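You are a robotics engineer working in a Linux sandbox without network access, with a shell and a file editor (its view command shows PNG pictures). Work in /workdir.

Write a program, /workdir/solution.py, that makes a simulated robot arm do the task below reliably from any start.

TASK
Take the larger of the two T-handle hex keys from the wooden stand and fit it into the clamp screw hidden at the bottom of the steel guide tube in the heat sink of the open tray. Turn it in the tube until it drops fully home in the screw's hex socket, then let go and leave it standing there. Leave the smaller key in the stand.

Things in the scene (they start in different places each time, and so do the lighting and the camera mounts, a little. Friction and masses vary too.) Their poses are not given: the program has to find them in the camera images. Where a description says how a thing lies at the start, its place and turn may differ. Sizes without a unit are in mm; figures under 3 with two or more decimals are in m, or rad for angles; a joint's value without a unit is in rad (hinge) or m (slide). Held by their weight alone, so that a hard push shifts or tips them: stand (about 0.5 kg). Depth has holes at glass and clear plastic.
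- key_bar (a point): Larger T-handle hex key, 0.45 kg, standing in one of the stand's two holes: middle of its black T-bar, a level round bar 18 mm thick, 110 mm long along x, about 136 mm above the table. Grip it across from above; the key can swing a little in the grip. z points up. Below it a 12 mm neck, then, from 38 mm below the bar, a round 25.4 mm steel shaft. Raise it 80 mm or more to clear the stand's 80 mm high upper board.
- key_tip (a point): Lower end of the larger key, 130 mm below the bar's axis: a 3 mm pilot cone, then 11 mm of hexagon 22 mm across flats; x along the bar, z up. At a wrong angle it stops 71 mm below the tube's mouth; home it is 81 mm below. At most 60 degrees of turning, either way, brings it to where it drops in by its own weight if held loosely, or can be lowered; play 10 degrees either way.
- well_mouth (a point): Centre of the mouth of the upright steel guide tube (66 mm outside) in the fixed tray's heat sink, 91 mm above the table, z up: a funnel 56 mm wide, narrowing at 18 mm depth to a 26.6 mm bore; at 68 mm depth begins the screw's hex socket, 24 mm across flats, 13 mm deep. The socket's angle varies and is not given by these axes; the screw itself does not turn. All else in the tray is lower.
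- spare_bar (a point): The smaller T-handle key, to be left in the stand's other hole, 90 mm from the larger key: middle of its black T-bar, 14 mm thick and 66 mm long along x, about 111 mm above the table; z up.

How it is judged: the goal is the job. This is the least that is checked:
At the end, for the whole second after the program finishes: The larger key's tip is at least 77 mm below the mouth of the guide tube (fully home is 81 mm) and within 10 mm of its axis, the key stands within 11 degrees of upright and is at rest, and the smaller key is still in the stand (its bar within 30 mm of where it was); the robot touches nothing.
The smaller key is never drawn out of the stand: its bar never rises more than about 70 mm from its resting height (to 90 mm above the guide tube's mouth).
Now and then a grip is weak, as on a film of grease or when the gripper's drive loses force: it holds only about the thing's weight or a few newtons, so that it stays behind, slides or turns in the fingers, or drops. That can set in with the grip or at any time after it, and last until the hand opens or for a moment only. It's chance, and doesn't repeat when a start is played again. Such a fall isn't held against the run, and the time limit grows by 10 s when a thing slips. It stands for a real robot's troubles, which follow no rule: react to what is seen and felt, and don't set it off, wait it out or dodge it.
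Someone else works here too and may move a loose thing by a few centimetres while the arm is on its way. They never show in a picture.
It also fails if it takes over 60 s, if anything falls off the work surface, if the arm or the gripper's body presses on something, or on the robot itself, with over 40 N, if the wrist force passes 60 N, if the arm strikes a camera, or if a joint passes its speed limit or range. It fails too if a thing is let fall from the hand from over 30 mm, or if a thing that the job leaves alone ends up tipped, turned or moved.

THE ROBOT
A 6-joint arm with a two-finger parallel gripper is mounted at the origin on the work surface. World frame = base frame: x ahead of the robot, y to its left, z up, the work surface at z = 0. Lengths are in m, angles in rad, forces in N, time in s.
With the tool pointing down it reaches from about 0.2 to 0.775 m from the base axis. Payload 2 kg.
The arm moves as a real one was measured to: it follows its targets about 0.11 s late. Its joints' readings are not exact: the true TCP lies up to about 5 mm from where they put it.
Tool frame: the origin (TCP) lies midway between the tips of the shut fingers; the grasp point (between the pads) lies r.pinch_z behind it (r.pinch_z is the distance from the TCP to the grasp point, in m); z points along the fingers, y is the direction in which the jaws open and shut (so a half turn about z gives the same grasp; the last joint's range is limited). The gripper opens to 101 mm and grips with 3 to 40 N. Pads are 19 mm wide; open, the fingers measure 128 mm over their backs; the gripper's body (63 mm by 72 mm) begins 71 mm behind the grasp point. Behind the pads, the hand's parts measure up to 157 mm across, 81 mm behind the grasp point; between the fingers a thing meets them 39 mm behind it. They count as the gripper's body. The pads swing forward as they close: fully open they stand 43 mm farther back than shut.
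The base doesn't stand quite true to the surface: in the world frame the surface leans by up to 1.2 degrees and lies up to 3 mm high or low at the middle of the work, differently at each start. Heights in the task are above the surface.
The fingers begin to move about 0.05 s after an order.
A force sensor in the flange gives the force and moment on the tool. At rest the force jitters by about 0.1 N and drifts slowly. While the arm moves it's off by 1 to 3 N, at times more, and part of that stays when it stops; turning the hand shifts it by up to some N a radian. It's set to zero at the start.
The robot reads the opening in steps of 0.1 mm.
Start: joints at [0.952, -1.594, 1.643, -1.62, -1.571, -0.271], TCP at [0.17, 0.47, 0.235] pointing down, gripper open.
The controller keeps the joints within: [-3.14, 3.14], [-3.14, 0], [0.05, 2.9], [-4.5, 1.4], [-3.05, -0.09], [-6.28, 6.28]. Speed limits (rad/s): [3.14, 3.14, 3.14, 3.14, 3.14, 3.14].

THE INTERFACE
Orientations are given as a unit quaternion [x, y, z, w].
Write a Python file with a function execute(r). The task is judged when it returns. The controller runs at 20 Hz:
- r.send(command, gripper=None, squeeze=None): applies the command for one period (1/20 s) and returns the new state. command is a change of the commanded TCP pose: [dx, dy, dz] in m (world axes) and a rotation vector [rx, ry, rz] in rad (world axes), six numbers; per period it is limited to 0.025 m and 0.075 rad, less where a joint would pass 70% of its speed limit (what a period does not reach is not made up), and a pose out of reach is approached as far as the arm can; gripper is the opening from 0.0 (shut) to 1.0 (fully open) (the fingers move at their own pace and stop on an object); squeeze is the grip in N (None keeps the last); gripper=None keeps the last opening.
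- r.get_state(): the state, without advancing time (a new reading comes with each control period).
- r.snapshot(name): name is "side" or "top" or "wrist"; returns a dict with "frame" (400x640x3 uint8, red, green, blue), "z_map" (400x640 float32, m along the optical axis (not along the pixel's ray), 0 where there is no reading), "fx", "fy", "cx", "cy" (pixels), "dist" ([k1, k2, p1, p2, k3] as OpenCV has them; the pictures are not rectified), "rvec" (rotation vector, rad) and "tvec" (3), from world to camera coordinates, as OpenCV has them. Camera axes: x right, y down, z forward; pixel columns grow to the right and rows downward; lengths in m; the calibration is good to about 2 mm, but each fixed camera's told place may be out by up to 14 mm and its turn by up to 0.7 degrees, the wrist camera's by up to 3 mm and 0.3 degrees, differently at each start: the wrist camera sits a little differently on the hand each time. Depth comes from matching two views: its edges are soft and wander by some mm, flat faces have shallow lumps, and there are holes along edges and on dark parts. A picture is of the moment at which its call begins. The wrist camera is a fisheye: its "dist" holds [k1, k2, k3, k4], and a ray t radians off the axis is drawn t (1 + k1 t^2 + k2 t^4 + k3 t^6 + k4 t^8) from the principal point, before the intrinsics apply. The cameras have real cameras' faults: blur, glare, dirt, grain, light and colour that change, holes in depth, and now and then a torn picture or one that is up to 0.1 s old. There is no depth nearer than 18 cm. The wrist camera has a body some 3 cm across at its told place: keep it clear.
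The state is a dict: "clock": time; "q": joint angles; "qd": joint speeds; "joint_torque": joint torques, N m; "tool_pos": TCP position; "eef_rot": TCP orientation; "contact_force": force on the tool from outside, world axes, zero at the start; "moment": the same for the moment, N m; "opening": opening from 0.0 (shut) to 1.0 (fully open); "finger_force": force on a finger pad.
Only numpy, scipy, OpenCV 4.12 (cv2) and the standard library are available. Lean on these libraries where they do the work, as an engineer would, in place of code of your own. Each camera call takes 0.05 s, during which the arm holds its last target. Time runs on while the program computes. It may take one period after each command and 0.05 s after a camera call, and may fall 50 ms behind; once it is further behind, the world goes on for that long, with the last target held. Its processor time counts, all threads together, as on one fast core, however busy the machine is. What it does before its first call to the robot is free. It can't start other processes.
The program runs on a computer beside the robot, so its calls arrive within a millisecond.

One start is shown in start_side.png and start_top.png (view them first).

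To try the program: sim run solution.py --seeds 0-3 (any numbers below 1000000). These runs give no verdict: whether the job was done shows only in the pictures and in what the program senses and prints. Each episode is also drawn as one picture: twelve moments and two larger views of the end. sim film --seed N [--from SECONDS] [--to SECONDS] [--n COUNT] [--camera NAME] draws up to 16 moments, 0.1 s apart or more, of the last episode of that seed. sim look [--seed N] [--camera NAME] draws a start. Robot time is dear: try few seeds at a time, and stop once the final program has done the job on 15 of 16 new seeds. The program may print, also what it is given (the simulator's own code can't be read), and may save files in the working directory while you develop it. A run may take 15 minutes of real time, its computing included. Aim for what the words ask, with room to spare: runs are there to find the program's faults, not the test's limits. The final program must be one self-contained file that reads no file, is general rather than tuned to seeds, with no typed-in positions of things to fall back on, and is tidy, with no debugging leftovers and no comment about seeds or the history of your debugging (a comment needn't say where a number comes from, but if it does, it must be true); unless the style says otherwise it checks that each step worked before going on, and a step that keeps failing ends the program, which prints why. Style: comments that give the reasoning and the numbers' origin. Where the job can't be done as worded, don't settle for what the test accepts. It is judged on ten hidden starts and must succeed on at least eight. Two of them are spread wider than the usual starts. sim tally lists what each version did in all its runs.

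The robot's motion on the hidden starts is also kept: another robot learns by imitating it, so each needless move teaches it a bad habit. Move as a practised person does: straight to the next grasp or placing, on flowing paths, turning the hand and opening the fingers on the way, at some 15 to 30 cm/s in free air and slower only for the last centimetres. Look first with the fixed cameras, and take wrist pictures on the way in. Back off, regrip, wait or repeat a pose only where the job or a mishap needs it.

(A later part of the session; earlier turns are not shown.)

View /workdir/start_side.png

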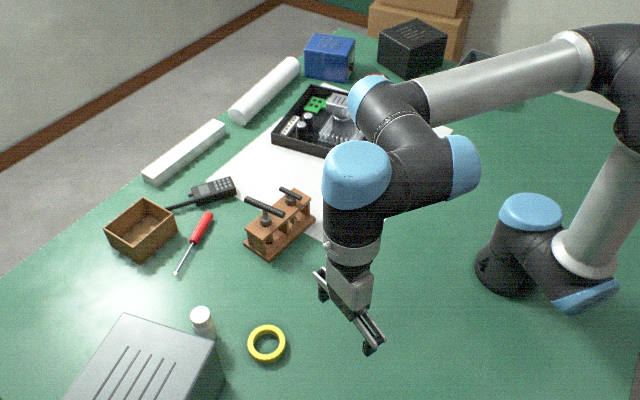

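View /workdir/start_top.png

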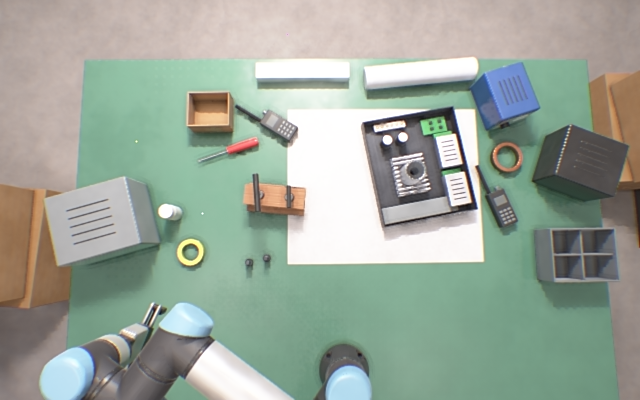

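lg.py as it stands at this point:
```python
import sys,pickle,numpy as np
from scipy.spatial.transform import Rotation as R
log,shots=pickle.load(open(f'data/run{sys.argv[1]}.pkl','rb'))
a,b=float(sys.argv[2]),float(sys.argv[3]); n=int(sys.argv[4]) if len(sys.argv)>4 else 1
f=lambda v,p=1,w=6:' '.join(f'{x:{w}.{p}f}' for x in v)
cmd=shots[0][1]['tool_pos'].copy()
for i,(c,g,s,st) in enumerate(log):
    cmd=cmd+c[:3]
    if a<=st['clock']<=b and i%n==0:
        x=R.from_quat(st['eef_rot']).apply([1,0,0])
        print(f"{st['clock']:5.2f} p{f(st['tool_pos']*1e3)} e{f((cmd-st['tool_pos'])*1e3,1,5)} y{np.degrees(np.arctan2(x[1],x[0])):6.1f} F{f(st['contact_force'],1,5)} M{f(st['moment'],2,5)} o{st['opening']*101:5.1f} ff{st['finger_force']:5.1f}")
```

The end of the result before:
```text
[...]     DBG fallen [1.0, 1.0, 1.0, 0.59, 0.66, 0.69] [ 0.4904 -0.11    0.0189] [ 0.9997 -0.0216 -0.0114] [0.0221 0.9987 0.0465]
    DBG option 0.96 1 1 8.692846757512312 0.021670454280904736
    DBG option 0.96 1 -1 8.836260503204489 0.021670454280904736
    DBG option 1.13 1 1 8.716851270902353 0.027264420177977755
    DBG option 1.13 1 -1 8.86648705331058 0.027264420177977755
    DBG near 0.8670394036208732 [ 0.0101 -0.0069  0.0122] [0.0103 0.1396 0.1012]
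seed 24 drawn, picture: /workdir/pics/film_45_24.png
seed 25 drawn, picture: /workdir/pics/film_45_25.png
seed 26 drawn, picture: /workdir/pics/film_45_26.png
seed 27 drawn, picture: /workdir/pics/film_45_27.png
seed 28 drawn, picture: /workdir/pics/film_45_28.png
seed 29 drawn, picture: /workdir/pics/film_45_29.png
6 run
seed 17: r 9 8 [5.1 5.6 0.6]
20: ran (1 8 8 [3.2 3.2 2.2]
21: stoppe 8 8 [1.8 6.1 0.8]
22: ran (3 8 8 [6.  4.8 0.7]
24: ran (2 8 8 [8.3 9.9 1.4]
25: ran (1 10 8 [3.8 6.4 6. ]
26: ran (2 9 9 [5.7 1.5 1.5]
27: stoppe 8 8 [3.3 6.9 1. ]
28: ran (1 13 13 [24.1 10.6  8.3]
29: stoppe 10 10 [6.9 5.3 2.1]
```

```bash
cd /workdir; sed -n '/^seed 28: ran/,/END/p' o2.txt | cut -c1-140| head -40; python3 lg.py 71805 8.4 9.0; echo;python3 lg.py 46004 8.8 9.5; ls -ltr data | tail -22
```

View /workdir/pics/film_45_28.png

View /workdir/pics/film_45_27.png

View /workdir/pics/film_45_26.png

```text
seed 28: ran (19.51 s, 0.06 s of it while the program computed)
  peaks (forces smoothed over 0.04 s; joint_speed as a share of its limit): {'wrist_N': 53.99, 'joint_speed': 0.23}
  printed:
    FAULT frac -0.08
    DBG bar 0.3 [0.1791 0.4679 0.2329] (array([0.5914, 0.3512, 0.1356]), -2.9974471781809156)
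    DBG bar 0.45 [0.2042 0.4614 0.2283] (array([0.5907, 0.3491, 0.1361]), -2.984264478589933)
    DBG bar 0.75 [0.2812 0.4399 0.2262] (array([0.5934, 0.3499, 0.1357]), -2.9949623931172114)
    DBG bar 1.05 [0.359  0.4174 0.2258] (array([0.5932, 0.3471, 0.1358]), -2.9976481709870275)
    DBG bar 1.35 [0.4367 0.3945 0.2259] (array([0.5941, 0.3466, 0.1359]), -3.0004473086696786)
    DBG bar 1.65 [0.5124 0.3716 0.2133] (array([0.5946, 0.3464, 0.1359]), -2.9887051281543444)
    DBG bar 1.85 [0.5569 0.358  0.1942] (array([0.5948, 0.3465, 0.1358]), -3.0017280667339685)
    DBG bar 2.05 [0.5851 0.3494 0.1755] (array([0.5952, 0.3461, 0.136 ]), -3.0016422370746487)
    At 3.8 s: the key slipped out of the fingers.
    DBG bar 4.8 [0.5714 0.2455 0.2623] (array([0.5711, 0.3407, 0.1416]), -2.980011563915773)
    DBG bar 4.95 [0.5716 0.2698 0.2515] (array([0.5719, 0.3406, 0.142 ]), -2.9763391397728034)
    DBG bar 5.15 [0.5716 0.3114 0.2284] (array([0.5722, 0.3412, 0.1423]), -2.979330831998958)
    DBG bar 5.35 [0.572  0.3352 0.2043] (array([0.5724, 0.3412, 0.1431]), -2.977615151367013)
    DBG bar 5.55 [0.5725 0.3412 0.1803] (array([0.5723, 0.341 , 0.1439]), -2.9748438857160115)
    DBG mouth 7.75 [0.5493 0.1902 0.2506] [0.522  0.0108 0.0921] [0.5228 0.0097 0.09  ]
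    DBG mouth 7.95 [0.5414 0.1376 0.2506] [0.5224 0.0102 0.09  ] [0.5227 0.01   0.0896]
    DBG mouth 8.15 [0.5337 0.0848 0.2453] [0.5227 0.01   0.09  ] [0.5223 0.0105 0.0896]
    At 8.9 s: the key jams.
    DBG mouth 10.05 [0.5201 0.1291 0.2391] [0.5227 0.01   0.0896] [0.5226 0.011  0.0895]
    DBG mouth 10.25 [0.5203 0.1188 0.2424] [0.5227 0.0105 0.0895] [0.5224 0.0104 0.0896]
    DBG mouth 10.45 [0.5214 0.0819 0.245 ] [0.5226 0.0104 0.0895] [0.5223 0.0109 0.0891]
    At 11.2 s: the key jams.
    DBG mouth 12.35 [0.5195 0.13   0.239 ] [0.5224 0.0109 0.0895] [0.5225 0.0108 0.0895]
    DBG mouth 12.55 [0.5197 0.1198 0.2423] [0.5224 0.0109 0.0895] [0.5222 0.0102 0.0895]
    DBG mouth 12.75 [0.5209 0.0828 0.2452] [0.5224 0.0108 0.0895] [0.522  0.0109 0.0893]
    At 13.6 s: the key jams.
    DBG mouth 14.65 [0.5194 0.1299 0.239 ] [0.5222 0.0108 0.0895] [0.5224 0.011  0.0896]
    DBG mouth 14.85 [0.5196 0.1197 0.2423] [0.5223 0.0109 0.0896] [0.5225 0.0102 0.0895]
    DBG mouth 15.05 [0.5208 0.0827 0.2452] [0.5224 0.0108 0.0896] [0.5224 0.0109 0.0893]
    At 15.8 s: the key jams.
    DBG mouth 16.95 [0.5196 0.1299 0.239 ] [0.5224 0.0109 0.0895] [0.5226 0.0107 0.0896]
    DBG mouth 17.15 [0.5198 0.1197 0.2423] [0.5225 0.0108 0.0896] [0.5223 0.0106 0.0897]
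    DBG mouth 17.35 [0.521  0.0828 0.2452] [0.5224 0.0107 0.0896] [0.5221 0.0109 0.0894]
    At 18.1 s: the key jams.
    Giving up after 6 attempts.
    END 18.15 log 71805
 8.40 p 525.8   32.7  230.4 e -1.6 -12.7  -4.6 y   9.5 F -1.9  -0.8  -6.6 M-0.21  0.26 -0.01 o 16.2 ff 35.9
 8.45 p 524.8   26.1  227.8 e -1.2 -10.2  -3.8 y   9.5 F -0.4  -2.0  -5.5 M-0.23  0.02 -0.03 o 16.2 ff 36.0
 8.50 p 524.0   20.8  225.6 e -0.9  -7.8  -3.2 y   9.5 F -1.7  -1.5  -5.7 M-0.22 -0.01 -0.02 o 16.2 ff 36.0
 8.55 p 523.4   16.8  223.6 e -0.5  -5.6  -5.0 y   9.5 F -1.0  -1.3  -5.0 M-0.21  0.17 -0.01 o 16.2 ff 35.9
 8.60 p 523.1   13.8  221.1 e -0.3  -3.4  -6.3 y   9.5 F -1.1  -0.6  -4.3 M-0.21  0.00 -0.02 o 16.2 ff 36.0
 8.65 p 522.8   11.9  217.9 e -0.1  -1.8  -5.8 y   9.5 F -1.4  -1.2  -5.6 M-0.14 -0.02 -0.02 o 16.2 ff 36.0
 8.70 p 522.6   10.9  214.6 e  0.2  -0.7  -6.5 y   9.5 F -1.3  -1.3  -5.7 M-0.08  0.14 -0.03 o 16.2 ff 35.9
 8.75 p 522.5   10.4  211.3 e  0.2  -0.3  -7.1 y   9.5 F -1.7  -0.8  -4.6 M-0.05  0.02 -0.03 o 16.2 ff 36.0
 8.80 p 522.5   10.3  207.6 e  0.2  -0.1  -7.3 y   9.5 F -1.7   0.8  -4.8 M-0.02 -0.04 -0.01 o 16.2 ff 36.0
 8.85 p 522.5   10.2  203.7 e  0.3  -0.1  -7.0 y   9.5 F -1.6   0.3  -5.4 M-0.03  0.06 -0.01 o 16.2 ff 35.9
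 8.90 p 522.7   10.0  200.5 e  0.0   0.2  -6.8 y   9.5 F-12.5  -2.8  42.8 M-0.51  3.08 -0.05 o 16.2 ff 42.1
 8.95 p 524.0    9.4  200.2 e -1.3   0.6   0.3 y   9.5 F-15.1  -2.3  59.3 M-0.49  4.10 -0.03 o 16.2 ff 44.3
 9.00 p 523.7    9.5  200.9 e -1.0   0.5   2.1 y   9.6 F -7.3  -0.9  21.3 M-0.12  1.95 -0.02 o 16.2 ff 39.4

 8.84 p 549.5  -56.7   57.1 e  0.0   0.1  -5.6 y -43.3 F -1.4   0.0  -0.5 M-0.02 -0.05  0.01 o 45.5 ff  0.0
 8.89 p 549.4  -56.6   54.1 e  0.0   0.1  -4.1 y -43.3 F -0.5  -0.0  -1.3 M-0.02 -0.04  0.01 o 45.5 ff  0.0
 8.94 p 549.4  -56.5   51.9 e  0.0   0.1  -3.4 y -43.3 F -0.2   0.7  -0.6 M-0.04 -0.06 -0.02 o 45.5 ff  0.0
 8.99 p 549.5  -56.5   50.2 e -0.0   0.1  -3.2 y -43.3 F -0.2   0.2   0.2 M-0.03 -0.02  0.02 o 45.5 ff  0.0
 9.04 p 549.4  -56.4   48.5 e -0.0   0.1  -3.0 y -43.3 F -0.6   0.2   0.2 M-0.03 -0.03  0.02 o 45.5 ff  0.0
 9.09 p 549.4  -56.4   47.0 e -0.0   0.1  -3.0 y -43.3 F -0.6  -0.0  -0.0 M-0.01 -0.04  0.02 o 45.5 ff  0.0
 9.14 p 549.4  -56.4   45.5 e -0.1   0.1  -3.0 y -43.3 F -1.1   0.3  -0.1 M-0.03 -0.03  0.01 o 45.5 ff  0.0
 9.19 p 549.4  -56.3   44.0 e -0.1   0.1  -3.0 y -43.3 F -2.3   1.7   9.7 M 0.38  0.33  0.02 o 45.5 ff  6.1
 9.24 p 549.7  -56.4   43.4 e -0.5   0.1  -3.9 y -43.2 F-15.6   3.5  35.6 M 1.76  4.20  0.38 o 45.6 ff 17.8
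 9.29 p 549.9  -56.4   43.1 e -0.2   0.0   0.3 y -43.2 F-23.6   4.7  49.5 M 2.42  6.37  0.55 o 45.7 ff 25.1
 9.34 p 549.8  -56.4   43.6 e -0.1   0.0  -0.2 y -43.2 F-16.1   2.1  26.7 M 1.33  4.47  0.39 o 45.6 ff 13.4
 9.39 p 549.7  -56.5   43.7 e  0.1   0.1   2.2 y -43.3 F -0.8  -0.1  -0.0 M 0.01 -0.05  0.03 o 50.6 ff  0.0
 9.44 p 549.7  -56.4   44.3 e -0.0  -0.1  -0.6 y -43.3 F -0.6  -0.2   0.6 M-0.01 -0.02  0.00 o 55.3 ff  0.0
 9.49 p 549.9  -56.5   44.6 e -0.2   0.0   1.6 y -43.3 F  0.1   0.0  -0.5 M-0.06 -0.11 -0.00 o 55.6 ff  0.0
-rw-r--r-- 1 agent agent 16131827 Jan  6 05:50 start0.pkl
-rw-r--r-- 1 agent agent 16131827 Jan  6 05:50 start1.pkl
-rw-r--r-- 1 agent agent 16131827 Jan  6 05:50 start2.pkl
-rw-r--r-- 1 agent agent 16131827 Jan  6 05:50 start3.pkl
-rw-r--r-- 1 agent agent 16131827 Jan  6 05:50 start4.pkl
-rw-r--r-- 1 agent agent 16131827 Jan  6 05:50 start5.pkl
-rw-r--r-- 1 agent agent 16131827 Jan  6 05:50 start6.pkl
-rw-r--r-- 1 agent agent 16131827 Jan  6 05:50 start7.pkl
-rw-r--r-- 1 agent agent 10039972 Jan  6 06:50 run87858.pkl
-rw-r--r-- 1 agent agent   530649 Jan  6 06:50 scene87858.pkl
-rw-r--r-- 1 agent agent 13292975 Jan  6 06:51 run98065.pkl
-rw-r--r-- 1 agent agent   495153 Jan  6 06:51 scene98065.pkl
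-rw-r--r-- 1 agent agent 17996075 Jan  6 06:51 run57051.pkl
-rw-r--r-- 1 agent agent   528225 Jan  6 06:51 scene57051.pkl
-rw-r--r-- 1 agent agent 10946149 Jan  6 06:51 run40705.pkl
-rw-r--r-- 1 agent agent   500937 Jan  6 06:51 scene40705.pkl
-rw-r--r-- 1 agent agent 11731928 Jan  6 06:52 run96269.pkl
-rw-r--r-- 1 agent agent   525033 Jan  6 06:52 scene96269.pkl
-rw-r--r-- 1 agent agent 18166499 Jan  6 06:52 run46004.pkl
-rw-r--r-- 1 agent agent   518025 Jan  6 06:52 scene46004.pkl
-rw-r--r-- 1 agent agent 19706638 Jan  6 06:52 run71805.pkl
-rw-r--r-- 1 agent agent   495009 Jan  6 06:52 scene71805.pkl
```

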